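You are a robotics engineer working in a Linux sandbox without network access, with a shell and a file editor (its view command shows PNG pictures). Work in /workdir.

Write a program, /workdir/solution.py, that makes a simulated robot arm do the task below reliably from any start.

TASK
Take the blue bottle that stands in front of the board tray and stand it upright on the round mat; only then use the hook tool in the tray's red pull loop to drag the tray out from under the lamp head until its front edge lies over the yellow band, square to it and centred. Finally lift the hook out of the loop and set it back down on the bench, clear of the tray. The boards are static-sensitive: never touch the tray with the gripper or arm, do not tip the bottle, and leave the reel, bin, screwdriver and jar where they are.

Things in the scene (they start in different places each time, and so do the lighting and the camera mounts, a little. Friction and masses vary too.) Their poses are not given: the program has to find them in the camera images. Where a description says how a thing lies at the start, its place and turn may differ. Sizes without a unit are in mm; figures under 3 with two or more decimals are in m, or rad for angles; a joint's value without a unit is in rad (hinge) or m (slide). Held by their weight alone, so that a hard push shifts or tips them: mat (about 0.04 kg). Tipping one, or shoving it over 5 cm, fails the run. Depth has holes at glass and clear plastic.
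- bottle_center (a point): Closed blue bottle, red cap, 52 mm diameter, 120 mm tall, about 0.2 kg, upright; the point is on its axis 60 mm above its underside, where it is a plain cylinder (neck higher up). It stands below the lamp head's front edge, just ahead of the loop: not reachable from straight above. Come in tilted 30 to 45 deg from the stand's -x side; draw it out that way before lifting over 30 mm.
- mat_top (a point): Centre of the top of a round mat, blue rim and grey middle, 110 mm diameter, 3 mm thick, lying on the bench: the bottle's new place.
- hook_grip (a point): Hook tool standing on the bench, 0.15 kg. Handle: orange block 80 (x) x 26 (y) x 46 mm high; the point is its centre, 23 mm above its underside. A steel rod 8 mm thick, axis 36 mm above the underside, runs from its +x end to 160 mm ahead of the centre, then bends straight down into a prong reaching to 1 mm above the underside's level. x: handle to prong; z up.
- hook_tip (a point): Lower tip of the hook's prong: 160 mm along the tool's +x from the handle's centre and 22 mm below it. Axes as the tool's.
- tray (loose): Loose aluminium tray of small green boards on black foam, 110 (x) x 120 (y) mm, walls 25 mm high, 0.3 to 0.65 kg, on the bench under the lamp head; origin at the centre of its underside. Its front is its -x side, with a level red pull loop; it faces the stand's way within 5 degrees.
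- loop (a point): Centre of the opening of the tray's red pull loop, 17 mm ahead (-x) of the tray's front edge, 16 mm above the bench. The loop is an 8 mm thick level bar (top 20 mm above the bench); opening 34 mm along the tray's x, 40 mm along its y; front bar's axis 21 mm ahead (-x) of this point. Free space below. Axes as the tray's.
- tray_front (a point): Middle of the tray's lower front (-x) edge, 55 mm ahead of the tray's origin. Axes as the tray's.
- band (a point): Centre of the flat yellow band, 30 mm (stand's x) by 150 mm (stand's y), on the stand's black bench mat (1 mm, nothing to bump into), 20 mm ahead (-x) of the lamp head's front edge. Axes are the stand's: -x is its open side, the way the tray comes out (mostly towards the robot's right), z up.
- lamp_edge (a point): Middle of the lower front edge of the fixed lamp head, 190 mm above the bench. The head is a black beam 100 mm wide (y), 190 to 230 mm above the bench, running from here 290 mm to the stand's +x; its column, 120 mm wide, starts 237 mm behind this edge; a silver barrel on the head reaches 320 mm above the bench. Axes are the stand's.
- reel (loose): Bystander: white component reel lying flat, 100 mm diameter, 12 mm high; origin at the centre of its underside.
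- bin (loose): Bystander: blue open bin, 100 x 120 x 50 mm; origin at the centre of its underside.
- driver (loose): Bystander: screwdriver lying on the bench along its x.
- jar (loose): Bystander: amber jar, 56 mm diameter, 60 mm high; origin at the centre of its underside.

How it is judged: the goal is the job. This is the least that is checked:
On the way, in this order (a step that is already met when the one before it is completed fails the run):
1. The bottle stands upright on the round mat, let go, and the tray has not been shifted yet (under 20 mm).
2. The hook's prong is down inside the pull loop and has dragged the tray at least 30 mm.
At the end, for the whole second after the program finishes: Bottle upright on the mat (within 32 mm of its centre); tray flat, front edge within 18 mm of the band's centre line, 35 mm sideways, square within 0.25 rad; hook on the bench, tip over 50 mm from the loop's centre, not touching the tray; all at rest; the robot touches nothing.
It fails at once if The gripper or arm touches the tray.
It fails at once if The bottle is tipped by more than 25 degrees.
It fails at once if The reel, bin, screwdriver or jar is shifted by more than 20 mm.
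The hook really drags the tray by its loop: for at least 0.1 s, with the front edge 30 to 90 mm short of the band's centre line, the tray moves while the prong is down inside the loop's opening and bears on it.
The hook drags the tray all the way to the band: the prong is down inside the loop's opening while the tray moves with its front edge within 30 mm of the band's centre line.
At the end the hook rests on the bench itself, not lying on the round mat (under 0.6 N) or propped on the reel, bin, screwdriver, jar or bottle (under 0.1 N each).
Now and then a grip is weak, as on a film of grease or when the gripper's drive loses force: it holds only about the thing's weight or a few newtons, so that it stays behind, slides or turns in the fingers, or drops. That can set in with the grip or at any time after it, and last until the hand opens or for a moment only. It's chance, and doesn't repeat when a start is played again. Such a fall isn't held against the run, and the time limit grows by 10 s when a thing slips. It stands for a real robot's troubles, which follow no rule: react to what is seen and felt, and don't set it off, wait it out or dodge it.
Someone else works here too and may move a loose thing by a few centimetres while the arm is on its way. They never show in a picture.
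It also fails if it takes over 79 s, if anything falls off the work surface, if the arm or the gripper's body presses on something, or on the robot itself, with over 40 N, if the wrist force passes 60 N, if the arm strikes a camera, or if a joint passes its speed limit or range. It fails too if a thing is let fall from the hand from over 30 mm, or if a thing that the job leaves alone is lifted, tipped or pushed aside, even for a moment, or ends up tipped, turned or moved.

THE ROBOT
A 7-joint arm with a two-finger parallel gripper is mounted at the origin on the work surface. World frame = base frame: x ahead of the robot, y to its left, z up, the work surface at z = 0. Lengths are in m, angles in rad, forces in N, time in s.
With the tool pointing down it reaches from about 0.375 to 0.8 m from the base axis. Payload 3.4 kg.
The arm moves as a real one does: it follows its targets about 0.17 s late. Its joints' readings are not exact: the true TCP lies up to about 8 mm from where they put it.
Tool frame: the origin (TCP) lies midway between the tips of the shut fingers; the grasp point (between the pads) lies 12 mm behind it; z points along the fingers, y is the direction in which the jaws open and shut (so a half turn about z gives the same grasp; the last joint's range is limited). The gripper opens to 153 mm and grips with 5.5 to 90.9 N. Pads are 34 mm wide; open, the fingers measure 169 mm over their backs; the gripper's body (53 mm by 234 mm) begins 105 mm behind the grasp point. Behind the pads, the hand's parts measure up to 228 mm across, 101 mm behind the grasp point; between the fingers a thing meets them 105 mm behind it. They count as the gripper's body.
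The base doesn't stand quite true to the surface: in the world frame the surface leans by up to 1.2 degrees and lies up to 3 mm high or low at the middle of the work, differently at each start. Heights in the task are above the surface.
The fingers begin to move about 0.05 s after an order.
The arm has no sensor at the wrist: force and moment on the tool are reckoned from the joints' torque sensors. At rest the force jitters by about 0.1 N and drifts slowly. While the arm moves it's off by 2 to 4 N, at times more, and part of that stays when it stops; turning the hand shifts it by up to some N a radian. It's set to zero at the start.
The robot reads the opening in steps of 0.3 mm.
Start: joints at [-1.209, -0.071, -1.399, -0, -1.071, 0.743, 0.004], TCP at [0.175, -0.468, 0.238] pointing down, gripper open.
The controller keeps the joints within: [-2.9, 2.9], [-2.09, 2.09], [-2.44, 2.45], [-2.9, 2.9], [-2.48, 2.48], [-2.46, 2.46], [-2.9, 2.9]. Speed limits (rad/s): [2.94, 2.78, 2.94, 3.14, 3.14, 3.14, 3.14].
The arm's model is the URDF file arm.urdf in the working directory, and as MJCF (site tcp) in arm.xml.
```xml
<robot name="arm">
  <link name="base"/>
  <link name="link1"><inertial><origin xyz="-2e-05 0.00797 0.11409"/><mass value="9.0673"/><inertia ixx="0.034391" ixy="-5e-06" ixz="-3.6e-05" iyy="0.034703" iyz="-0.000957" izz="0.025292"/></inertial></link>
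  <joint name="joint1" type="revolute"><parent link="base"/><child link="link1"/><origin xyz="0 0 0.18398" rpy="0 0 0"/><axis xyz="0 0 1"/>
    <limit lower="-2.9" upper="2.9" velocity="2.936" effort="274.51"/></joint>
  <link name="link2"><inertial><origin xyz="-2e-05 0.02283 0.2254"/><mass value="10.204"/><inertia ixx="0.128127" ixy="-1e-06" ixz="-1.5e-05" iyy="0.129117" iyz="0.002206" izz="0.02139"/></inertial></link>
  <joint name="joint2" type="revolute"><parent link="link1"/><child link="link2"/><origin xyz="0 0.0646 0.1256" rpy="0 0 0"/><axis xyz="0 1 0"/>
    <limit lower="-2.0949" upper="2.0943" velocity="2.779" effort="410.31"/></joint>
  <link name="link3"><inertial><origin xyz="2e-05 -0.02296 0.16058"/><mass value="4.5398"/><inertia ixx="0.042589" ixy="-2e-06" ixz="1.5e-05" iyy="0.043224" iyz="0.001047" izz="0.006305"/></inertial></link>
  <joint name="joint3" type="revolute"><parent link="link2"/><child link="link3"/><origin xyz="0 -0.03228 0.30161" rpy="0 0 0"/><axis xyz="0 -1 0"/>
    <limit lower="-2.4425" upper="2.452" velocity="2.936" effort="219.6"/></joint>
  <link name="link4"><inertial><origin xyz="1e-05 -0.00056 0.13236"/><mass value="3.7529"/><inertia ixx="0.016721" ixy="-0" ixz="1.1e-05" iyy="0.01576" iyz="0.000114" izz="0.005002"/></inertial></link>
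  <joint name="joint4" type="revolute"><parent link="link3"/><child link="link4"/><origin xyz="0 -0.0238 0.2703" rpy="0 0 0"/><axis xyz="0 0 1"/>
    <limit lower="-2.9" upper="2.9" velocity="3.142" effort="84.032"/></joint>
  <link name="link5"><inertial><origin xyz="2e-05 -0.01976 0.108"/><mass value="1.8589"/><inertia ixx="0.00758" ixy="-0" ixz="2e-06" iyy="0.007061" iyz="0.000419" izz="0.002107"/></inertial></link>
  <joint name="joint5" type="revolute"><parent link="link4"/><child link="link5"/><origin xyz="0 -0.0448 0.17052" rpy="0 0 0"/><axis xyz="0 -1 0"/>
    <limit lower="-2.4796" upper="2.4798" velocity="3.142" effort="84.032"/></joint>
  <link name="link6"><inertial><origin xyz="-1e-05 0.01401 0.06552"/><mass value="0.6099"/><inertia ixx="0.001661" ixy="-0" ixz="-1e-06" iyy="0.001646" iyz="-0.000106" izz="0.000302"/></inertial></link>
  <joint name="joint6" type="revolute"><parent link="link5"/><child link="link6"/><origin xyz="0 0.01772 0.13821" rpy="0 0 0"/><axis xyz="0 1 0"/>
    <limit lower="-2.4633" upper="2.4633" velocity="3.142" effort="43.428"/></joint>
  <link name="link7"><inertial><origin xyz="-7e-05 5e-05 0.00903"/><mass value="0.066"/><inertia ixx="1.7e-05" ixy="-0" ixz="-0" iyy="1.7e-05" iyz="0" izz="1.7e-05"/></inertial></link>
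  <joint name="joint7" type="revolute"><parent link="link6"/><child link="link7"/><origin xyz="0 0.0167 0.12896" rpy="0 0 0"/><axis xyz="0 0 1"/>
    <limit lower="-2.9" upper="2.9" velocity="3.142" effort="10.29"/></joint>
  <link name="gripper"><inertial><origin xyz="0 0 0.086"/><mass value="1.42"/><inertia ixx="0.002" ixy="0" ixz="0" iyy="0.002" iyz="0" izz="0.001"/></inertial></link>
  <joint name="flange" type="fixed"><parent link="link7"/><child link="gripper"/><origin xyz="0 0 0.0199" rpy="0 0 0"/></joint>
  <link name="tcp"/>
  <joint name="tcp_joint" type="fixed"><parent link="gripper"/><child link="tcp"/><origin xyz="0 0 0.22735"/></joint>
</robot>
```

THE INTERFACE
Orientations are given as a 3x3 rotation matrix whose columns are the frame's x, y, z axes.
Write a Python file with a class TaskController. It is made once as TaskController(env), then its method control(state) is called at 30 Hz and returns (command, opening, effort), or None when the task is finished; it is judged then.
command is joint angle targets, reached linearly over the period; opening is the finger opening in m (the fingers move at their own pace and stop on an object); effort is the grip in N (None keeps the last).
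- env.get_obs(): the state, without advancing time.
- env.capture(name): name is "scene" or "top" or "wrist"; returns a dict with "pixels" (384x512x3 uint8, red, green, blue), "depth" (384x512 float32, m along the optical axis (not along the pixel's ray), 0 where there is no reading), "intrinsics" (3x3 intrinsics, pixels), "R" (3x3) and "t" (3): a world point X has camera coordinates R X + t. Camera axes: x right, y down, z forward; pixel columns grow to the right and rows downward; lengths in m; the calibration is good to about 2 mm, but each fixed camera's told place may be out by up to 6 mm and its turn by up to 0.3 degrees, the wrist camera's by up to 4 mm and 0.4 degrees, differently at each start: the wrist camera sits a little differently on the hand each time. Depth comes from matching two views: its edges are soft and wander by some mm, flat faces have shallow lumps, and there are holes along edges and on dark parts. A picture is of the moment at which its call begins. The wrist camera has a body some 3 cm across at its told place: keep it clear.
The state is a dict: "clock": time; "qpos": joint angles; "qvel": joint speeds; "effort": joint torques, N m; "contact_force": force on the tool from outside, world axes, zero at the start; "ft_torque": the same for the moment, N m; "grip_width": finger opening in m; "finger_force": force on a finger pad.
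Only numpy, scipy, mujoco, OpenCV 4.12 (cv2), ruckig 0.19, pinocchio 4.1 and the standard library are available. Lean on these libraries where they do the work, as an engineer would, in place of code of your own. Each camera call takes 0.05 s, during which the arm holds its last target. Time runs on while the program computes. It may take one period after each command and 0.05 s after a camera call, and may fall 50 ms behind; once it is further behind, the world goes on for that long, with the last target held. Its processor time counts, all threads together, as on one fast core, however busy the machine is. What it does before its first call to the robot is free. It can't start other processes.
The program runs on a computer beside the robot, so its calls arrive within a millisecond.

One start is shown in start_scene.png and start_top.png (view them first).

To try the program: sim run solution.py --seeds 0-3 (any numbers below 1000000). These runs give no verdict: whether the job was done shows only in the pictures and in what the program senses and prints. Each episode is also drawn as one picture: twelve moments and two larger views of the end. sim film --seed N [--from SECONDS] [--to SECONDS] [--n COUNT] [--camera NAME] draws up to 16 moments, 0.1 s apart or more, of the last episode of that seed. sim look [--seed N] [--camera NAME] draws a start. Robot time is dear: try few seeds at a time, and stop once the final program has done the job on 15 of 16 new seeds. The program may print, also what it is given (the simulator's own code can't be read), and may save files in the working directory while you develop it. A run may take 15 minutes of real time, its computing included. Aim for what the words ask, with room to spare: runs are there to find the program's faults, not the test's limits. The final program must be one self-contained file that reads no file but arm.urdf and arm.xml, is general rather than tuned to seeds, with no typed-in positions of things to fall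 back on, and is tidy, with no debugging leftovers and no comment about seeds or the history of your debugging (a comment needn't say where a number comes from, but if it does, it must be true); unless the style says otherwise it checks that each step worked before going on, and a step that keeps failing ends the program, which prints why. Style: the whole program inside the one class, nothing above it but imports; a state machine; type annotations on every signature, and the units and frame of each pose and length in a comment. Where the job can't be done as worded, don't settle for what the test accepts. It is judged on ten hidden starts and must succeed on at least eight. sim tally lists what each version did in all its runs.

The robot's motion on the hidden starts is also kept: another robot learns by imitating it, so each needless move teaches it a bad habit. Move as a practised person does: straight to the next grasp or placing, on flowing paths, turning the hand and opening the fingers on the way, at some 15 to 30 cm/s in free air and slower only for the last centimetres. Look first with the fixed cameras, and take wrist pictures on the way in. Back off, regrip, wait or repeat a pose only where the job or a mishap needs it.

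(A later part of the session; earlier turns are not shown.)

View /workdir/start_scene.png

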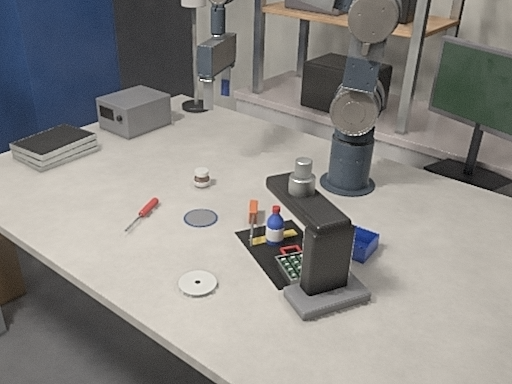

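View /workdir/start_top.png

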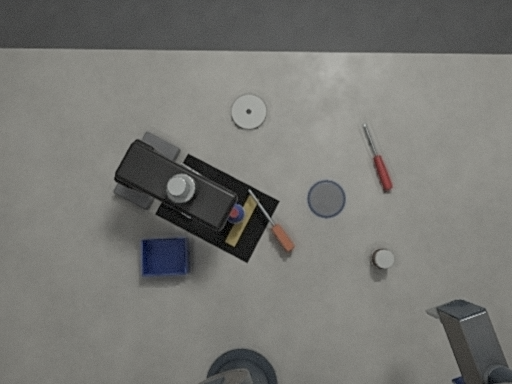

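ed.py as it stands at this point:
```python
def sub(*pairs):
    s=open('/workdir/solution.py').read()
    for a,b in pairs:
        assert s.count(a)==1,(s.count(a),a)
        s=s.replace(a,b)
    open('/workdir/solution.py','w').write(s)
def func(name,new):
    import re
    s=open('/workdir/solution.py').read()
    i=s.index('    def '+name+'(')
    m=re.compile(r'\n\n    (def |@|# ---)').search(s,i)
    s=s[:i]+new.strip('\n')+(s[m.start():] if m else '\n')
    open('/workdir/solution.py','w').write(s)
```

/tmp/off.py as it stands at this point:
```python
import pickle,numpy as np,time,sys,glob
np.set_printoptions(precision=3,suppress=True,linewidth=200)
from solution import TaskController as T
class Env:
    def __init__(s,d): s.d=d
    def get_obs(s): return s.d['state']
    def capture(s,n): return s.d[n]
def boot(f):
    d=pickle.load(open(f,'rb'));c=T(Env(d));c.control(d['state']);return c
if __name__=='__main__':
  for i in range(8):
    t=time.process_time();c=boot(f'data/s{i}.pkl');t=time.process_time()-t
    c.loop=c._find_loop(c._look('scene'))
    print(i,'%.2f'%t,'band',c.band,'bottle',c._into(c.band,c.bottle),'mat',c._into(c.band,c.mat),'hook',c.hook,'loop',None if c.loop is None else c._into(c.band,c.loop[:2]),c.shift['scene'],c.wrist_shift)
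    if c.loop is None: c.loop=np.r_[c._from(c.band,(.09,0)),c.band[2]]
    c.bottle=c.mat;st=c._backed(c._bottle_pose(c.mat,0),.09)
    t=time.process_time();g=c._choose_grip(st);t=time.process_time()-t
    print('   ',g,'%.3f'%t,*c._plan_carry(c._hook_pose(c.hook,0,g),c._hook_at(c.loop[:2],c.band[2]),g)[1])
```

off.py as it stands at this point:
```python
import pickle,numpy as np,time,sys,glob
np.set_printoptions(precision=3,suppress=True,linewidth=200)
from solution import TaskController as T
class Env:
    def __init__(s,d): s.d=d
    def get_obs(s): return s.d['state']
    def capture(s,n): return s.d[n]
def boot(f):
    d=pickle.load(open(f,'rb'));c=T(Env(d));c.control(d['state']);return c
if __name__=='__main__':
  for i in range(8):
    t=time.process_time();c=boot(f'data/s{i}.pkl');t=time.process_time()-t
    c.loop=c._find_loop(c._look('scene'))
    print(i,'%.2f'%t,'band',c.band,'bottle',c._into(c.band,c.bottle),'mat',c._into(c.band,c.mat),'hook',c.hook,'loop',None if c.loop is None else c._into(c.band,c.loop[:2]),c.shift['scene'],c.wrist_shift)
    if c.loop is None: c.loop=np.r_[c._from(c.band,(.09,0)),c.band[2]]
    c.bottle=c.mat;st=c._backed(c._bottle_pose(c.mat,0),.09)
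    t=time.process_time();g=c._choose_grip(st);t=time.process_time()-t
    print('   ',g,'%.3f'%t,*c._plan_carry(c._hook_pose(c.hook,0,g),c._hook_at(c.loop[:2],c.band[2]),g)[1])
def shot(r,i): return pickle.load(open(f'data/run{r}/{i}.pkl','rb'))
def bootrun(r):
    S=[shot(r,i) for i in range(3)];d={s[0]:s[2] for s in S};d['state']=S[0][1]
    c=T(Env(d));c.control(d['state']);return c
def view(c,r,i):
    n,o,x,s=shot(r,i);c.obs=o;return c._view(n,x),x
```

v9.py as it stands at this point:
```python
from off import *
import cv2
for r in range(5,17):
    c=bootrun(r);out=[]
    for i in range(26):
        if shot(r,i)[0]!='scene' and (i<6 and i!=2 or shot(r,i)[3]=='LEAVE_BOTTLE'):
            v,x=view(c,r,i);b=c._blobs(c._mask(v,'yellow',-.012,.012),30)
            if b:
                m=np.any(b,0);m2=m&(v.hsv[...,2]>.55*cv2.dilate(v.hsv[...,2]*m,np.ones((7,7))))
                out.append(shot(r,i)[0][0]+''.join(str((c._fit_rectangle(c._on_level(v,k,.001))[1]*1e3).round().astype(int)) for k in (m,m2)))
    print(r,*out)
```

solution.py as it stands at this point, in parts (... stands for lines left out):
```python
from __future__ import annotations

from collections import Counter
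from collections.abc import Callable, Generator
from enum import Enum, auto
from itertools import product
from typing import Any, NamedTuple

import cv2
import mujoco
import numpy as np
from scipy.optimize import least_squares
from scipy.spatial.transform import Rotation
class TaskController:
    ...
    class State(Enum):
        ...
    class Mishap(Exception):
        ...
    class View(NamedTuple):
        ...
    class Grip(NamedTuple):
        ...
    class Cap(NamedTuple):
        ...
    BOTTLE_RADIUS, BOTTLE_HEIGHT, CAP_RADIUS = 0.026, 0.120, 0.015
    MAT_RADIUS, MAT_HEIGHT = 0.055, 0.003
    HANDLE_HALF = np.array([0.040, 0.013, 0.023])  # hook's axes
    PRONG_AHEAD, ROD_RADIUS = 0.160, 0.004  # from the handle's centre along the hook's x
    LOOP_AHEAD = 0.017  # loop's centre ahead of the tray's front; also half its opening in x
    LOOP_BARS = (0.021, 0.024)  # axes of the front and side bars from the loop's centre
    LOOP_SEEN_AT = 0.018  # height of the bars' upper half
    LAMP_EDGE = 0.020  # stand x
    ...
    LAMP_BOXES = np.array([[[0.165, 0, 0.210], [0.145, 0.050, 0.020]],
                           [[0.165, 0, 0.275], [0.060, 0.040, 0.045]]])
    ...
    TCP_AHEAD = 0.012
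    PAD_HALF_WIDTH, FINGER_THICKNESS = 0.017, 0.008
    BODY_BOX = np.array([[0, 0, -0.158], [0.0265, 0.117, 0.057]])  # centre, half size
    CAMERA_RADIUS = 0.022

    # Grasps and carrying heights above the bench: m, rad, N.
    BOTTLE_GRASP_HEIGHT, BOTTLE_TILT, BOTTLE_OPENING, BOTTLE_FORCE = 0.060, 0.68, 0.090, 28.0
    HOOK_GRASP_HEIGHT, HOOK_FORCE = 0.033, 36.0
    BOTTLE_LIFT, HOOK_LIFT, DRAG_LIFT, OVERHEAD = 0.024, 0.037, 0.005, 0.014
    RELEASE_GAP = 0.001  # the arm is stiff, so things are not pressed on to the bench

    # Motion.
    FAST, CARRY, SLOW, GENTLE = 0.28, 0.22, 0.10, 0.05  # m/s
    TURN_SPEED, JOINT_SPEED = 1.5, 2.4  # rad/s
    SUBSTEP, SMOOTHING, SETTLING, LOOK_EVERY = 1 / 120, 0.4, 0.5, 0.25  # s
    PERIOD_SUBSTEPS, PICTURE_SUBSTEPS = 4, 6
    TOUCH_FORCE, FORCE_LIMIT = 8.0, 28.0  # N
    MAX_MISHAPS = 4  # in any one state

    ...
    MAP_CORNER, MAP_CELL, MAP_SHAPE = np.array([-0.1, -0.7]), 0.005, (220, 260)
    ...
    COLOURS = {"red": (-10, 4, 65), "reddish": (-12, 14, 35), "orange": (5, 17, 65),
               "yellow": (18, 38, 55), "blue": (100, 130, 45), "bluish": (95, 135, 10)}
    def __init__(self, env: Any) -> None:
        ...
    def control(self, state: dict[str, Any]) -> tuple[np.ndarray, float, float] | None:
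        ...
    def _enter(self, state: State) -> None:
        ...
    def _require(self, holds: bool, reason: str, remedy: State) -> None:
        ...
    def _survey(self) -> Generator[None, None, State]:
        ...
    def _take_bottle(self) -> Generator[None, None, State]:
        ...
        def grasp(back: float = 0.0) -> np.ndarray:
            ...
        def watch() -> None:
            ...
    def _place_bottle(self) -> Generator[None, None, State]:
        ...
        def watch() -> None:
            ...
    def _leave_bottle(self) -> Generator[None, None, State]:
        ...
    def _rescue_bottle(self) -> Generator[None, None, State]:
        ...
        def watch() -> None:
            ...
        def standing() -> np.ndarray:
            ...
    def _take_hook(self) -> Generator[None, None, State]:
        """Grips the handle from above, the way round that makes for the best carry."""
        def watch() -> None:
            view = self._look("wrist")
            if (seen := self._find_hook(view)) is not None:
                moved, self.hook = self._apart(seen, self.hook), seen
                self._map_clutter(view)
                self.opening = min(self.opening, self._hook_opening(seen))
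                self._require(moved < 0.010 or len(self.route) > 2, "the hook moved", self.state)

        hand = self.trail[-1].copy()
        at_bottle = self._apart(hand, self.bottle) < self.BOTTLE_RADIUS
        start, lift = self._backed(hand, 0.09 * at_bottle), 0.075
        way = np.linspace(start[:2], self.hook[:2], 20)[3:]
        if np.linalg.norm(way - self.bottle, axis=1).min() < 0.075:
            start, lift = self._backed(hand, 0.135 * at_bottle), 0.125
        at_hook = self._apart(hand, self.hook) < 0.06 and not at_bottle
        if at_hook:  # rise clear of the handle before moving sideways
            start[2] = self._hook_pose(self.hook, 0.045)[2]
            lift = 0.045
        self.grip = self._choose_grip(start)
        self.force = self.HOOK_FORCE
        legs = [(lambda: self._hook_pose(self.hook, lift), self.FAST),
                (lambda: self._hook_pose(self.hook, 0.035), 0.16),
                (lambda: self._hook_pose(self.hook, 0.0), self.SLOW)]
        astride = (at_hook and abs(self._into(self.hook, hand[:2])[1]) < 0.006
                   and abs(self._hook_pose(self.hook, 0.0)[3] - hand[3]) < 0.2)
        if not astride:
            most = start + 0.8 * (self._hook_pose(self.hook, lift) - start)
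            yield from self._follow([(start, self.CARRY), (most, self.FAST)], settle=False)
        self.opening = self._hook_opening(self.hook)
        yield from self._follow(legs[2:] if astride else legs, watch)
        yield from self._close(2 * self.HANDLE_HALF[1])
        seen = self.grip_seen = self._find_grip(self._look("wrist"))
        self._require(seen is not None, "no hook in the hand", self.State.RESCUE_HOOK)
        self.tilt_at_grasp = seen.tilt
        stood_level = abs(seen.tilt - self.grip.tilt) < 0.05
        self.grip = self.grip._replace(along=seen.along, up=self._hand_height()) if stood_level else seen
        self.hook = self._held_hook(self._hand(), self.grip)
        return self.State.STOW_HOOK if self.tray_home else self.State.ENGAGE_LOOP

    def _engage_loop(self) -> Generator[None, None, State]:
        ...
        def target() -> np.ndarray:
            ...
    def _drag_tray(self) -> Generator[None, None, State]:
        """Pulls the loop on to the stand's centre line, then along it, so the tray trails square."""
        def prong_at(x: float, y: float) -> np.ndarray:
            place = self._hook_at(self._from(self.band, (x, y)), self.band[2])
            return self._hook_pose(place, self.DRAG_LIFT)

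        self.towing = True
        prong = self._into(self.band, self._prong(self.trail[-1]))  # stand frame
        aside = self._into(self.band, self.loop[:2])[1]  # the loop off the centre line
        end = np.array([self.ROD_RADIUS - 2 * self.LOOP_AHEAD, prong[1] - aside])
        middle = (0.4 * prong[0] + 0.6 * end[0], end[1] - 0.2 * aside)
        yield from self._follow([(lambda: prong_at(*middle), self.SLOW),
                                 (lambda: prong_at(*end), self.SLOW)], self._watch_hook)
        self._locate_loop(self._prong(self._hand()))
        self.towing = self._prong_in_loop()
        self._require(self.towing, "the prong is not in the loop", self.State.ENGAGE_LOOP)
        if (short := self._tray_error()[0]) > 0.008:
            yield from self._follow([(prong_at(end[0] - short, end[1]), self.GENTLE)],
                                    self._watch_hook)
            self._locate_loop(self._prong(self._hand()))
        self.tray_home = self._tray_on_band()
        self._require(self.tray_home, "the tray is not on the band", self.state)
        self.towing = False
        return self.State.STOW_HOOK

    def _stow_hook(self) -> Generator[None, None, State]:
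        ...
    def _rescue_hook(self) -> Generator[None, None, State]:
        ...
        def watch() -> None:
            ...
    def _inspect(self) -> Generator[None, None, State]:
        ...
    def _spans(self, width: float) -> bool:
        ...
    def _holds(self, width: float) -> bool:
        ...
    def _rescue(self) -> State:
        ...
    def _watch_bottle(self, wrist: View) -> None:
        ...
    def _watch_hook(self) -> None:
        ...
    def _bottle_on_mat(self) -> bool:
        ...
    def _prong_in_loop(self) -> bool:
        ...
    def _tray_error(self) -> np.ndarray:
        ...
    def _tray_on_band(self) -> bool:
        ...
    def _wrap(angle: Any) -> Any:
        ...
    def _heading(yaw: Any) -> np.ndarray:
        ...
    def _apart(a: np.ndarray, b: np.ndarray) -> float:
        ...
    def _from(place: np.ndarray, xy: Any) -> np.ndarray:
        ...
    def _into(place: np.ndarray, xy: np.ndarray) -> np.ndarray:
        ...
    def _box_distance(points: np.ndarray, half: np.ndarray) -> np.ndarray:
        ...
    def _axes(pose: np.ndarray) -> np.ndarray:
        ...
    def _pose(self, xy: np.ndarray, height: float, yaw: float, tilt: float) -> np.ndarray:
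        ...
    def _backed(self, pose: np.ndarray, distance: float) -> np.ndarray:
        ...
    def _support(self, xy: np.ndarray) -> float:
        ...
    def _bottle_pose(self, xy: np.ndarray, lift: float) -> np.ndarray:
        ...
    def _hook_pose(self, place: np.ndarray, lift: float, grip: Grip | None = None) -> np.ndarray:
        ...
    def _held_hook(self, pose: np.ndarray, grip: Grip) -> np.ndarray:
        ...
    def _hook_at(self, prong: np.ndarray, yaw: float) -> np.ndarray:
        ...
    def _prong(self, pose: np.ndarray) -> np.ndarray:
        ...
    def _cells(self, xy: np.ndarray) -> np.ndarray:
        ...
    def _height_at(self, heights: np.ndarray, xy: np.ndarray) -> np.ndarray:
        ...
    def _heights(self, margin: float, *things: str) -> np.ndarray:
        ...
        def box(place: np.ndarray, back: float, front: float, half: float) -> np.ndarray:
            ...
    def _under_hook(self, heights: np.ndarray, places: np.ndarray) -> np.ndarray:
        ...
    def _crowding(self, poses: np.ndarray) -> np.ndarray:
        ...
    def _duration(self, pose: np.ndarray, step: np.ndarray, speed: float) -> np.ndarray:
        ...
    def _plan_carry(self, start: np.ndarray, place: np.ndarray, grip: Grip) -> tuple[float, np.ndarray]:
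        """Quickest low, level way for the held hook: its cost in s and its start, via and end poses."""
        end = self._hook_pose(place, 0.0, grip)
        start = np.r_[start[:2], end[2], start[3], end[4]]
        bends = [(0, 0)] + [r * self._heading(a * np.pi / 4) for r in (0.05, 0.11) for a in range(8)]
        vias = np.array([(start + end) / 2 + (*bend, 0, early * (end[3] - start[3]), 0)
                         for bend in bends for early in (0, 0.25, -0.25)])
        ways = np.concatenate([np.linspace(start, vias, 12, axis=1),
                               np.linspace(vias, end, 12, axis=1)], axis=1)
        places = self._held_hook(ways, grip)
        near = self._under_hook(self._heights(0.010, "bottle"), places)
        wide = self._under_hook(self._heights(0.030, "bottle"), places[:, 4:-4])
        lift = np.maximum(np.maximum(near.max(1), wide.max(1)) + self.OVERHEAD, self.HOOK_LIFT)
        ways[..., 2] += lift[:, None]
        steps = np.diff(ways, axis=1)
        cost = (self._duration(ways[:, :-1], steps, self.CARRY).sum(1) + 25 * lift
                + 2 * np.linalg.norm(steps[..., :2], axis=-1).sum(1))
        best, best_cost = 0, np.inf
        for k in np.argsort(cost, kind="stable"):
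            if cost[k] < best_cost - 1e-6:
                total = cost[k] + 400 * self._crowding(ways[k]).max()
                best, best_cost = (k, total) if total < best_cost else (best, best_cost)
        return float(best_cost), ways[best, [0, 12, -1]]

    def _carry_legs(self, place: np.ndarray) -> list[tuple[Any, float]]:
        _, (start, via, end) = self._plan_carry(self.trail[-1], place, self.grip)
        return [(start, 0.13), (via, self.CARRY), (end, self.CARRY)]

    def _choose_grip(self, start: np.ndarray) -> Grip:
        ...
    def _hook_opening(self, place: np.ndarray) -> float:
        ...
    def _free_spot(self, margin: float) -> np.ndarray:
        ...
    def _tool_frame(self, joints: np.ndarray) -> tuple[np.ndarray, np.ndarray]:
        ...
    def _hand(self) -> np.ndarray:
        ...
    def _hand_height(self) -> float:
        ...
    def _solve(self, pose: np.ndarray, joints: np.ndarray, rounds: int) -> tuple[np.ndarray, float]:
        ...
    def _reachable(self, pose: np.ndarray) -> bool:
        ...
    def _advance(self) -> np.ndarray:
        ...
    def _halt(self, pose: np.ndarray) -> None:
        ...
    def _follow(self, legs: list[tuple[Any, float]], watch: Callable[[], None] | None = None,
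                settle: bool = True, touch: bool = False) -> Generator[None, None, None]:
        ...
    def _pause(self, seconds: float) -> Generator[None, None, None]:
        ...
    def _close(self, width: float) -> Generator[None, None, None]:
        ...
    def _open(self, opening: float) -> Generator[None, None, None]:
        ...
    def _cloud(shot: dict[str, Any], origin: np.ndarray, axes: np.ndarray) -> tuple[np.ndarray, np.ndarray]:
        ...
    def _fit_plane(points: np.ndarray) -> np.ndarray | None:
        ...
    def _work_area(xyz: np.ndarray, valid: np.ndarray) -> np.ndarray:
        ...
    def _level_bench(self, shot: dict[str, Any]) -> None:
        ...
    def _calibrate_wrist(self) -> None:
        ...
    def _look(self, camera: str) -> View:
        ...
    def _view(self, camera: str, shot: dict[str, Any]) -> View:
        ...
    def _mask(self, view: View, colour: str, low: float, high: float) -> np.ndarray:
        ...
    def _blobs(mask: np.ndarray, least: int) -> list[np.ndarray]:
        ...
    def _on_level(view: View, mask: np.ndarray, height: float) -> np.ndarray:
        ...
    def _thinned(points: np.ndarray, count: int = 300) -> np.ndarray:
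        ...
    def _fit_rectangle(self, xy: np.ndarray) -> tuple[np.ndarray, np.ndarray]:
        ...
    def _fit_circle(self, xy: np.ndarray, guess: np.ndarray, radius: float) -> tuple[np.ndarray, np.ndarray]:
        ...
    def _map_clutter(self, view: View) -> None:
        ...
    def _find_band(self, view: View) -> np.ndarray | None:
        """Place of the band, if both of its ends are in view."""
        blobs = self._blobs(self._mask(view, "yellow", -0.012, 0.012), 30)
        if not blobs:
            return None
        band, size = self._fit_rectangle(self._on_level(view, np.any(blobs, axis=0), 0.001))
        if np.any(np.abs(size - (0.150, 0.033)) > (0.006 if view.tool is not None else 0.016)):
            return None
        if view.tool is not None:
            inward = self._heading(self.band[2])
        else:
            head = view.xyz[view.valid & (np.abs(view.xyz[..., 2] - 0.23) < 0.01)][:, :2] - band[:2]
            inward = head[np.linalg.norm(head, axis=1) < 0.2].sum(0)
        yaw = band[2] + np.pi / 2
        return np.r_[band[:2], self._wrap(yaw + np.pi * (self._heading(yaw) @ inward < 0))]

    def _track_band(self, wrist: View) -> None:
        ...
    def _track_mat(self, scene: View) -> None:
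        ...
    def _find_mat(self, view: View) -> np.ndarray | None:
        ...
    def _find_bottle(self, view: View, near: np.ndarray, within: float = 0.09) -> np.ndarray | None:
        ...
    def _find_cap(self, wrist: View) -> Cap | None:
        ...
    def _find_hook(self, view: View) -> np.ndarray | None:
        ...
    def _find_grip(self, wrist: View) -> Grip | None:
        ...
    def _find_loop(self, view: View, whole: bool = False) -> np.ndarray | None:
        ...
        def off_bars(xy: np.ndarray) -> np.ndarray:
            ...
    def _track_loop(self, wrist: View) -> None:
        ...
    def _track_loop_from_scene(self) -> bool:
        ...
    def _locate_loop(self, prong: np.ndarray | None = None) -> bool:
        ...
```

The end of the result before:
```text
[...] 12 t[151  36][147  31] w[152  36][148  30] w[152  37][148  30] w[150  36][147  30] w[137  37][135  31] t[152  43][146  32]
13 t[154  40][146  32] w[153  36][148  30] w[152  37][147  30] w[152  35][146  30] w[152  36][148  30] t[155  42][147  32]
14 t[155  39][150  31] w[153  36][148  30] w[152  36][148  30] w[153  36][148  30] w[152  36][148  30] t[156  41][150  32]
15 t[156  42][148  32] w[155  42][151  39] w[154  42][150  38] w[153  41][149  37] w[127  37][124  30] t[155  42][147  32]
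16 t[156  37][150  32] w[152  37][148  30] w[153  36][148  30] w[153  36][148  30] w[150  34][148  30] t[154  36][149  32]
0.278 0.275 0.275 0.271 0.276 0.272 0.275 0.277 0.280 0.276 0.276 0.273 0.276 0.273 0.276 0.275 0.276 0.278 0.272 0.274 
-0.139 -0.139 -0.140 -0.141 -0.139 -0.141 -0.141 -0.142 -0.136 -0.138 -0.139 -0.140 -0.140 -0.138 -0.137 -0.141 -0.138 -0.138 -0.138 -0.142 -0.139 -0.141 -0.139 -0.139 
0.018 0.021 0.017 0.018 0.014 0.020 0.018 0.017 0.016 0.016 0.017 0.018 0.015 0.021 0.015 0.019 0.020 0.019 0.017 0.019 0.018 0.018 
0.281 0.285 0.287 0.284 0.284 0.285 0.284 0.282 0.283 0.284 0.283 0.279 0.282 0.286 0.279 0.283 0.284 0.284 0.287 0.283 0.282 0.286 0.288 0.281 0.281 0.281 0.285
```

```bash
cd /workdir; cat > e6.py <<'E'
from ed import *
sub(('''        band, size = self._fit_rectangle(self._on_level(view, np.any(blobs, axis=0), 0.001))
        if np.any(np.abs(size - (0.150, 0.033)) > (0.006 if view.tool is not None else 0.016)):
            return None
''','''        value = view.hsv[..., 2] * np.any(blobs, axis=0)  # colour bleeds, brightness does not
        xy = self._on_level(view, value > 0.55 * cv2.dilate(value, np.ones((7, 7))), 0.001)
        band, size = self._fit_rectangle(xy)
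        if np.any(np.abs(size - (0.148, 0.031)) > (0.006 if view.tool is not None else 0.02, 0.014)):
            return None
        along = self._into(band, xy)[:, 0]  # the bottle hides the middle, so go by the ends
        first, second = (xy[way * along > 0.048].mean(0) for way in (1, -1))
        across = self._into(band, (first + second) / 2)[1]
        band = np.r_[self._from(band, (0, across)), np.arctan2(*(first - second)[::-1])]
'''),
('''        self.towing = self._prong_in_loop()
        self._require(self.towing, "the prong is not in the loop",''','''        self.towing = self._apart(self._prong(self._hand()), self.loop) < 0.032
        self._require(self.towing, "the tray did not follow",'''),
('0.033, 36.0','0.033, 40.0'))
E
python3 e6.py; cat > v9.py <<'E'
from off import *
for r in range(5,17):
    c=bootrun(r);out=[]
    for i in range(3,26):
        if shot(r,i)[0]=='wrist' and (i<8 or shot(r,i)[3]=='LEAVE_BOTTLE'):
            b=c._find_band(view(c,r,i)[0])
            if b is not None: out.append(((b-c.band)*1e3).round().astype(int))
    print(r,c.band,'mat',c.mat,c._into(c.band,c.mat),'hook',c.hook,*out)
E
export OMP_NUM_THREADS=1 OPENBLAS_NUM_THREADS=1; python3 v9.py
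cat > fuzz.py <<'E'
import numpy as np,sys,io,contextlib,cv2,traceback
from multiprocessing import Pool
from solution import TaskController as T
np.set_printoptions(precision=3,suppress=True,linewidth=220)
class Env:
    def __init__(s): s.o=dict(clock=0.,qpos=np.array([-1.209,-0.071,-1.399,0,-1.071,0.743,0.004]),contact_force=np.zeros(3),grip_width=.153,finger_force=0.)
    def get_obs(s): return s.o
class M(T):
    def _survey(s):
        yield
        return s.State.TAKE_BOTTLE
    def _look(s,c): s.extra=3; s.env.o['clock']+=.05
    def _track_band(s,v): pass
    def _map_clutter(s,v): pass
    def _find_mat(s,v): return s.mat
    def _find_hook(s,v): return s.hook.copy()
    def _find_bottle(s,v,*a): return s.bottle
    def _find_cap(s,v): return s.Cap(np.array([-.037,0,-.046]),.68)
    def _find_grip(s,v): return s.grip
    def _find_loop(s,v,whole=False): return s.L.copy()
def run(seed):
    g=np.random.default_rng(seed);U=g.uniform;e=Env();c=M(e)
    while 1:
        c.band=np.array([U(.44,.62),U(-.05,.18),U(1.03,1.45)]);c.mat=np.array([U(.52,.7),U(-.26,-.03)]);m=c._into(c.band,c.mat)
        if m[1]<-.115 and m[0]<-.11: break
    c.bottle=c._from(c.band,(U(.012,.035),U(-.022,.022)));c.L=np.r_[c._from(c.band,(U(.085,.11),U(-.008,.008))),c.band[2]]
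    while 1:
        jar=np.array([U(.28,.45),U(-.43,-.3)]);c.hook=np.array([U(.35,.52),U(-.32,-.03),U(-3.14,3.14)])
        p=c._from(c.hook,[(x,0) for x in np.linspace(-.04,.16,11)]);d=lambda q:np.linalg.norm(p-q,axis=1).min()
        if d(jar)>.06 and d(c.mat)>.07 and d(c.bottle)>.06 and c._into(c.band,p)[:,0].max()<0.01: break
    cv2.circle(c.clutter,c._cells(jar)[::-1].tolist(),6,.06,-1);h0=c.hook.copy()
    out=io.StringIO();Q=[e.o['qpos']]*5;crowd=(0,'');lift=0;near=1;fing=1
    with contextlib.redirect_stdout(out):
      try:
        while e.o['clock']<60:
            r=c.control(e.o)
            if r is None: break
            Q.append(r[0]);o=e.o;o['qpos']=Q[-5];o['clock']+=1/30
            w=max(r[1],.052 if c.grip is None else .026);o['grip_width']+=np.clip(w-o['grip_width'],-.007,.007);o['finger_force']=r[2]*(r[1]==0 and abs(o['grip_width']-w)<1e-4)
            h=c._hand()
            if c.grip is not None:
                crowd=max(crowd,(float(c._crowding(h)),c.state.name))
                if h[2]<.14 and c.state.name=='TAKE_HOOK':
                    P=np.array([(x,y*(o['grip_width']/2+.004),.012) for x in(-.017,0,.017) for y in (-1,1)])@c._axes(h).T+h[:3];P=P[P[:,2]<.128]
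                    if len(P): fing=min(fing,np.linalg.norm(P[:,:2]-c.bottle,axis=1).min()-.026)
                if c.carried:
                    lift=max(lift,h[2]-.033);pl=c._held_hook(h,c.grip);p=c._from(pl,[(x,0) for x in np.linspace(-.04,.16,11)])
                    if h[2]<.033+.128: near=min(near,np.linalg.norm(p-c.bottle,axis=1).min()-.03)
                    if h[2]<.033+.065: near=min(near,np.linalg.norm(p-jar,axis=1).min()-.032)
                    x=c._into(c.L,c._prong(h))
                    if h[2]<.05 and -.022<x[0]<-.013 and abs(x[1])<.02: c.L[:2]=c._from(c.L,(x[0]+.013,x[1]))
      except Exception: print(traceback.format_exc())
    Q=np.array(Q);mg=(c.model.jnt_range[:,1]-abs(Q).max(0))
    bad=c.state.name!='DONE' or c.mishaps or crowd[0]>.008 or lift>.06 or near<.015 or mg.min()<.1 or fing<.012
    return bad,f"{seed} t={e.o['clock']:.1f} hook{h0} st{c._into(c.band,h0[:2])} band{c.band} m{m} grip{c.grip and c.grip[:2]} crowd={crowd[0]:.3f}{crowd[1]} lift={lift:.3f} near={near:.3f} fing={fing:.3f} mg{mg.argmin()+1}={mg.min():.2f} "+(out.getvalue() if c.state.name!='DONE' or c.mishaps else '')
if __name__=='__main__':
    R=Pool(4).map(run,range(300))
    for b,s in R:
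        if b: print(s)
    print(sum(bool(b) for b,_ in R))
E
time python3 fuzz.py
```

```text
5 [ 0.518 -0.028  1.145] mat [ 0.594 -0.237] [-0.159 -0.156] hook [ 0.448 -0.129  4.674] [-4  1  9] [-4  0 10] [-4  0 12] [-6 -1 16]
6 [0.462 0.141 1.182] mat [ 0.529 -0.036] [-0.139 -0.129] hook [ 0.356 -0.31   1.275] [-5  1  7] [-5  0 10] [ -2   0 -15] [-5 -1 17]
7 [0.53  0.009 1.134] mat [ 0.606 -0.25 ] [-0.202 -0.178] hook [ 0.468 -0.162  4.3  ] [-7  3  4] [-7  2  5] [-6  1  7] [-4  0  6] [-8  0  8]
8 [0.533 0.098 1.32 ] mat [ 0.615 -0.187] [-0.255 -0.15 ] hook [ 0.472 -0.233  1.949] [-7  3 14] [-7  2 13] [-7  1 14] [-5  1 13] [-8  1  8]
9 [0.62  0.076 1.316] mat [ 0.666 -0.109] [-0.167 -0.091] hook [ 0.37  -0.244  5.223] [-15  -2  17] [-15  -3  18] [-14  -4  20] [-11  -5  11] [-15  -5  11]
10 [ 0.552 -0.038  1.098] mat [ 0.627 -0.224] [-0.131 -0.152] hook [ 0.448 -0.199  0.343] [-9  3 13] [-9  3 14] [-8  3 16] [-9  0 10]
11 [0.502 0.06  1.059] mat [ 0.628 -0.186] [-0.153 -0.229] hook [ 0.379 -0.211  5.736] [ 1  4 13] [ 2  4 14] [ 3  3 10]
12 [0.477 0.169 1.117] mat [ 0.563 -0.109] [-0.212 -0.199] hook [ 0.408 -0.178  4.655] [-9 -3  6] [-9 -5  8] [-7 -6  8]
13 [0.579 0.15  1.14 ] mat [ 0.633 -0.106] [-0.211 -0.156] hook [ 0.532 -0.086  4.498] [-10  -4   3] [-9 -5  1] [-8 -6  6] [-12  -3   8]
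14 [ 0.509 -0.019  1.353] mat [ 0.593 -0.216] [-0.174 -0.125] hook [ 0.441 -0.271  3.412] [-5 -4  6] [-5 -5  7] [-4 -6  9] [-4 -5 11] [-6 -7  8]
15 [0.536 0.178 1.065] mat [ 0.626 -0.036] [-0.144 -0.182] hook [ 0.422 -0.229  6.095] [-8  2 14] [-6  0 19] [-4 -2 22]
16 [0.462 0.105 1.171] mat [ 0.534 -0.102] [-0.163 -0.147] hook [ 0.43  -0.311  1.358] [-5  3  4] [-4  2  6] [-4  1  7] [-5  2 13]
16 t=16.8 hook[ 0.401 -0.157 -0.582] st[-0.249  0.025] band[0.542 0.049 1.07 ] m[-0.126 -0.115] grip(1, 0.26) crowd=0.009DRAG_TRAY lift=0.037 near=0.036 fing=0.023 mg3=0.16 
33 t=20.2 hook[ 0.487 -0.314  0.164] st[-0.422 -0.118] band[0.505 0.124 1.258] m[-0.236 -0.131] grip(-1, 0.0) crowd=0.000TAKE_HOOK lift=0.137 near=0.101 fing=0.010 mg3=0.40 
37 t=17.9 hook[ 0.469 -0.249 -2.328] st[-0.354 -0.087] band[0.567 0.102 1.059] m[-0.213 -0.211] grip(-1, 0.0) crowd=0.000TAKE_HOOK lift=0.037 near=0.014 fing=0.023 mg3=0.36 
44 t=17.6 hook[ 0.42  -0.048  2.68 ] st[-0.068  0.019] band[0.462 0.009 1.2  ] m[-0.132 -0.301] grip(-1, -0.15) crowd=0.045ENGAGE_LOOP lift=0.037 near=0.047 fing=0.023 mg3=0.44 
46 t=17.5 hook[ 0.493 -0.318 -2.003] st[-0.395 -0.125] band[0.455 0.095 1.356] m[-0.145 -0.192] grip(-1, 0.0) crowd=0.000TAKE_HOOK lift=0.037 near=0.015 fing=0.023 mg3=0.38 
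67 t=17.9 hook[ 0.496 -0.271 -1.931] st[-0.292 -0.05 ] band[0.568 0.016 1.158] m[-0.19  -0.156] grip(-1, 0.0) crowd=0.000TAKE_HOOK lift=0.074 near=0.041 fing=0.023 mg3=0.49 
85 t=18.7 hook[ 0.494 -0.072 -2.843] st[-0.073 -0.061] band[0.477 0.021 1.049] m[-0.142 -0.183] grip(-1, 0.0) crowd=0.029ENGAGE_LOOP lift=0.137 near=0.107 fing=0.023 mg3=0.38 
92 t=16.9 hook[ 0.501 -0.032  2.456] st[-0.04   0.086] band[ 0.594 -0.042  1.031] m[-0.158 -0.142] grip(-1, 0.0) crowd=0.028TAKE_HOOK lift=0.037 near=0.111 fing=0.023 mg3=0.57 
98 t=18.6 hook[ 0.354 -0.249 -0.645] st[-0.469  0.031] band[0.61  0.146 1.06 ] m[-0.355 -0.156] grip(1, 0.26) crowd=0.000TAKE_HOOK lift=0.037 near=0.011 fing=0.023 mg3=0.24 
117 t=18.3 hook[ 0.463 -0.226 -0.161] st[-0.325 -0.095] band[0.494 0.111 1.194] m[-0.204 -0.143] grip(1, 0.26) crowd=0.002DRAG_TRAY lift=0.137 near=0.066 fing=0.023 mg3=0.36 
126 t=17.8 hook[ 0.37  -0.11  -0.158] st[-0.276 -0.073] band[0.441 0.167 1.058] m[-0.222 -0.418] grip(1, 0.26) crowd=0.000TAKE_HOOK lift=0.037 near=0.164 fing=0.023 mg3=0.07 
136 t=20.2 hook[ 0.479 -0.237  0.033] st[-0.386 -0.13 ] band[0.531 0.167 1.12 ] m[-0.208 -0.124] grip(-1, 0.0) crowd=0.000TAKE_HOOK lift=0.137 near=0.094 fing=0.007 mg7=0.24 
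151 t=18.3 hook[ 0.467 -0.058 -3.01 ] st[-0.103  0.038] band[0.529 0.033 1.328] m[-0.151 -0.156] grip(-1, 0.0) crowd=0.013ENGAGE_LOOP lift=0.137 near=0.117 fing=0.023 mg3=0.52 
155 t=18.6 hook[ 0.482 -0.296 -2.062] st[-0.41  -0.153] band[0.496 0.141 1.182] m[-0.266 -0.26 ] grip(-1, 0.0) crowd=0.000TAKE_HOOK lift=0.037 near=0.012 fing=0.023 mg3=0.34 
163 t=18.1 hook[ 0.505 -0.194 -1.046] st[-0.167  0.031] band[ 0.585 -0.044  1.269] m[-0.129 -0.122] grip(-1, 0.0) crowd=0.000TAKE_HOOK lift=0.074 near=0.046 fing=0.023 mg7=0.44 
176 t=18.2 hook[ 0.469 -0.225  0.194] st[-0.341 -0.131] band[0.505 0.139 1.106] m[-0.189 -0.155] grip(1, 0.26) crowd=0.000TAKE_HOOK lift=0.137 near=0.041 fing=0.023 mg3=0.30 
186 t=18.5 hook[ 0.503 -0.239  0.036] st[-0.336 -0.023] band[0.539 0.096 1.396] m[-0.193 -0.147] grip(1, 0.26) crowd=0.000TAKE_HOOK lift=0.137 near=0.052 fing=0.023 mg3=0.48 
189 t=18.6 hook[ 0.431 -0.114 -0.92 ] st[-0.123  0.058] band[ 0.528 -0.018  1.223] m[-0.149 -0.204] grip(-1, 0.0) crowd=0.000TAKE_HOOK lift=0.074 near=0.044 fing=0.023 mg7=0.42 
234 t=17.0 hook[ 0.354 -0.052  0.216] st[-0.278  0.109] band[0.577 0.147 1.104] m[-0.218 -0.138] grip(1, 0.26) crowd=0.005DRAG_TRAY lift=0.037 near=0.100 fing=0.023 mg3=0.10 
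266 t=17.1 hook[ 0.364 -0.054  0.12 ] st[-0.127  0.094] band[0.477 0.056 1.413] m[-0.222 -0.127] grip(1, 0.26) crowd=0.009DRAG_TRAY lift=0.037 near=0.097 fing=0.023 mg3=0.11 
269 t=18.2 hook[ 0.488 -0.057 -2.953] st[-0.103 -0.04 ] band[0.496 0.053 1.131] m[-0.18  -0.287] grip(-1, 0.0) crowd=0.009ENGAGE_LOOP lift=0.037 near=0.114 fing=0.023 mg3=0.40 
293 t=18.4 hook[ 0.515 -0.249 -0.428] st[-0.303 -0.143] band[0.522 0.086 1.111] m[-0.136 -0.154] grip(1, 0.26) crowd=0.000TAKE_HOOK lift=0.137 near=0.123 fing=0.023 mg3=0.39 
22

real	0m29.079s
user	1m52.220s
sys	0m0.163s
```

```bash
cd /workdir; cat > e7.py <<'E'
from ed import *
sub(('''        vias = np.array([(start + end) / 2 + (*bend, 0, early * (end[3] - start[3]), 0)
                         for bend in bends for early in (0, 0.25, -0.25)])
        ways = np.concatenate([np.linspace(start, vias, 12, axis=1),
                               np.linspace(vias, end, 12, axis=1)], axis=1)
''','''        turns = ((0.25, 0.75), (0, 0.75), (0.25, 1), (0, 1), (0, 0.4), (0.6, 1))  # share done at each via
        vias = np.array([[start + (end - start) * (gone, gone, 0, turned, 0) + (*bend, 0, 0, 0)
                          for gone, turned in zip((0.25, 0.75), turn)]
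                         for bend in bends for turn in turns])
        corners = (start, vias[:, 0], vias[:, 1], end)
        ways = np.concatenate([np.linspace(a, b, 14, axis=1) for a, b in pairwise(corners)], axis=1)
'''),('import product','import pairwise, product'),
('its start, via and end poses','its four corner poses'),
('places[:, 4:-4]','places[:, 5:-5]'),('self._heights(0.030, "bottle")','self._heights(0.035, "bottle")'),
('ways[best, [0, 12, -1]]','ways[best, [0, 14, 28, -1]]'),
('''        _, (start, via, end) = self._plan_carry(self.trail[-1], place, self.grip)
        return [(start, 0.13), (via, self.CARRY), (end, self.CARRY)]
''','''        _, (lifted, *onward) = self._plan_carry(self.trail[-1], place, self.grip)
        return [(lifted, 0.13)] + [(pose, self.CARRY) for pose in onward]
'''),('0.09 * at_bottle','0.105 * at_bottle'),('0.135 * at_bottle','0.14 * at_bottle'),('0.037, 0.005,','0.037, 0.006,'))
s=open('solution.py').read()
import re
s=s.replace('FAST, CARRY, SLOW, GENTLE = 0.28, 0.22, 0.10, 0.05','FAST, CARRY, NEAR, SLOW, GENTLE = 0.28, 0.22, 0.15, 0.10, 0.05')
s,n=re.subn(r'(\)|\]|lifted), 0\.1[36]\)',r'\1, self.NEAR)',s);print(n)
open('solution.py','w').write(s)
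E
python3 e7.py; grep -n "NEAR" solution.py; export OMP_NUM_THREADS=1 OPENBLAS_NUM_THREADS=1; python3 fuzz.py; python3 off.py | grep Grip
```

```text
9
92:    FAST, CARRY, NEAR, SLOW, GENTLE = 0.28, 0.22, 0.15, 0.10, 0.05  # m/s
259:                                 (self._bottle_pose(out, self.BOTTLE_LIFT), self.NEAR),
260:                                 (self._bottle_pose(out, lift), self.NEAR),
266:                                 (lambda: self._bottle_pose(self.mat, 0.015), self.NEAR),
313:                legs = [(np.r_[hand[:2] + spot - way[0], hand[2:]], self.NEAR),
357:                (lambda: self._hook_pose(self.hook, 0.035), self.NEAR),
384:        yield from self._follow([(lambda: self._hook_pose(target(), self.HOOK_LIFT), self.NEAR),
420:        legs += [(lambda: self._hook_pose(spot, 0.014), self.NEAR),
441:                legs = [(self._hook_pose(self.hook, lift), self.NEAR),
706:        return [(lifted, self.NEAR)] + [(pose, self.CARRY) for pose in onward]
16 t=16.5 hook[ 0.401 -0.157 -0.582] st[-0.249  0.025] band[0.542 0.049 1.07 ] m[-0.126 -0.115] grip(1, 0.26) crowd=0.008DRAG_TRAY lift=0.037 near=0.041 fing=0.023 mg3=0.12 
33 t=20.0 hook[ 0.487 -0.314  0.164] st[-0.422 -0.118] band[0.505 0.124 1.258] m[-0.236 -0.131] grip(-1, 0.0) crowd=0.000TAKE_HOOK lift=0.137 near=0.101 fing=0.023 mg3=0.40 
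44 t=17.7 hook[ 0.42  -0.048  2.68 ] st[-0.068  0.019] band[0.462 0.009 1.2  ] m[-0.132 -0.301] grip(-1, -0.15) crowd=0.045ENGAGE_LOOP lift=0.037 near=0.047 fing=0.023 mg3=0.44 
85 t=18.8 hook[ 0.494 -0.072 -2.843] st[-0.073 -0.061] band[0.477 0.021 1.049] m[-0.142 -0.183] grip(-1, 0.0) crowd=0.029ENGAGE_LOOP lift=0.137 near=0.106 fing=0.023 mg3=0.38 
92 t=18.4 hook[ 0.501 -0.032  2.456] st[-0.04   0.086] band[ 0.594 -0.042  1.031] m[-0.158 -0.142] grip(-1, 0.0) crowd=0.028TAKE_HOOK lift=0.137 near=0.111 fing=0.023 mg3=0.57 
117 t=17.7 hook[ 0.463 -0.226 -0.161] st[-0.325 -0.095] band[0.494 0.111 1.194] m[-0.204 -0.143] grip(1, 0.26) crowd=0.002DRAG_TRAY lift=0.137 near=0.066 fing=0.023 mg3=0.36 
126 t=17.6 hook[ 0.37  -0.11  -0.158] st[-0.276 -0.073] band[0.441 0.167 1.058] m[-0.222 -0.418] grip(1, 0.26) crowd=0.000TAKE_HOOK lift=0.037 near=0.164 fing=0.023 mg3=0.07 
136 t=20.1 hook[ 0.479 -0.237  0.033] st[-0.386 -0.13 ] band[0.531 0.167 1.12 ] m[-0.208 -0.124] grip(-1, 0.0) crowd=0.000TAKE_HOOK lift=0.137 near=0.094 fing=0.023 mg7=0.24 
151 t=18.4 hook[ 0.467 -0.058 -3.01 ] st[-0.103  0.038] band[0.529 0.033 1.328] m[-0.151 -0.156] grip(-1, 0.0) crowd=0.013ENGAGE_LOOP lift=0.137 near=0.117 fing=0.023 mg3=0.52 
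163 t=18.0 hook[ 0.505 -0.194 -1.046] st[-0.167  0.031] band[ 0.585 -0.044  1.269] m[-0.129 -0.122] grip(-1, 0.0) crowd=0.000TAKE_HOOK lift=0.074 near=0.046 fing=0.023 mg7=0.44 
176 t=17.6 hook[ 0.469 -0.225  0.194] st[-0.341 -0.131] band[0.505 0.139 1.106] m[-0.189 -0.155] grip(1, 0.26) crowd=0.000TAKE_HOOK lift=0.137 near=0.041 fing=0.023 mg3=0.30 
266 t=16.8 hook[ 0.364 -0.054  0.12 ] st[-0.127  0.094] band[0.477 0.056 1.413] m[-0.222 -0.127] grip(1, 0.26) crowd=0.008DRAG_TRAY lift=0.037 near=0.097 fing=0.023 mg3=0.11 
269 t=18.2 hook[ 0.488 -0.057 -2.953] st[-0.103 -0.04 ] band[0.496 0.053 1.131] m[-0.18  -0.287] grip(-1, 0.0) crowd=0.009ENGAGE_LOOP lift=0.037 near=0.114 fing=0.023 mg3=0.40 
293 t=17.9 hook[ 0.515 -0.249 -0.428] st[-0.303 -0.143] band[0.522 0.086 1.111] m[-0.136 -0.154] grip(1, 0.26) crowd=0.000TAKE_HOOK lift=0.137 near=0.123 fing=0.023 mg3=0.39 
14
    Grip(side=1, tilt=0.26, along=0.005, up=0.033) 0.047 [ 0.486 -0.199  0.07   1.99   0.26 ] [ 0.49  -0.14   0.07   1.756  0.26 ] [ 0.5   -0.023  0.07   1.287  0.26 ] [0.505 0.035 0.07  1.052 0.26 ]
    Grip(side=-1, tilt=0.0, along=0.005, up=0.033) 0.049 [ 0.445 -0.302  0.07  -1.242  0.   ] [ 0.471 -0.228  0.07  -1.371  0.   ] [ 0.523 -0.081  0.07  -1.631  0.   ] [ 0.549 -0.007  0.07  -1.76   0.   ]
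    Grip(side=1, tilt=0.26, along=0.005, up=0.033) 0.050 [ 0.397 -0.257  0.07   0.408  0.26 ] [ 0.412 -0.215  0.07   0.575  0.26 ] [ 0.442 -0.129  0.07   0.909  0.26 ] [ 0.457 -0.087  0.07   1.076  0.26 ]
    Grip(side=-1, tilt=0.0, along=0.005, up=0.033) 0.047 [ 0.514 -0.074  0.07   0.961  0.   ] [ 0.526 -0.049  0.07   0.248  0.   ] [ 0.551  0.     0.07  -1.89   0.   ] [ 0.563  0.025  0.07  -1.89   0.   ]
    Grip(side=1, tilt=0.26, along=0.005, up=0.033) 0.017 [ 0.429 -0.049  0.07  -0.097  0.26 ] [ 0.452 -0.052  0.07   0.195  0.26 ] [ 0.499 -0.057  0.07   0.779  0.26 ] [ 0.522 -0.06   0.07   1.071  0.26 ]
    Grip(side=-1, tilt=0.0, along=0.005, up=0.033) 0.064 [ 0.448 -0.135  0.07   1.524  0.   ] [ 0.421 -0.158  0.07   0.644  0.   ] [ 0.439 -0.134  0.07  -1.116  0.   ] [ 0.483 -0.086  0.07  -1.996  0.   ]
    Grip(side=-1, tilt=0.0, along=0.005, up=0.033) 0.047 [ 0.358 -0.304  0.07  -1.868  0.   ] [ 0.378 -0.204  0.07  -1.89   0.   ] [ 0.42  -0.004  0.07  -1.933  0.   ] [ 0.441  0.096  0.07  -1.955  0.   ]
    Grip(side=-1, tilt=0.0, along=0.005, up=0.033) 0.051 [ 0.465 -0.167  0.07   1.161  0.   ] [ 0.474 -0.186  0.07   0.37   0.   ] [ 0.491 -0.123  0.07  -1.213  0.   ] [ 0.5   -0.041  0.07  -2.004  0.   ]
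```

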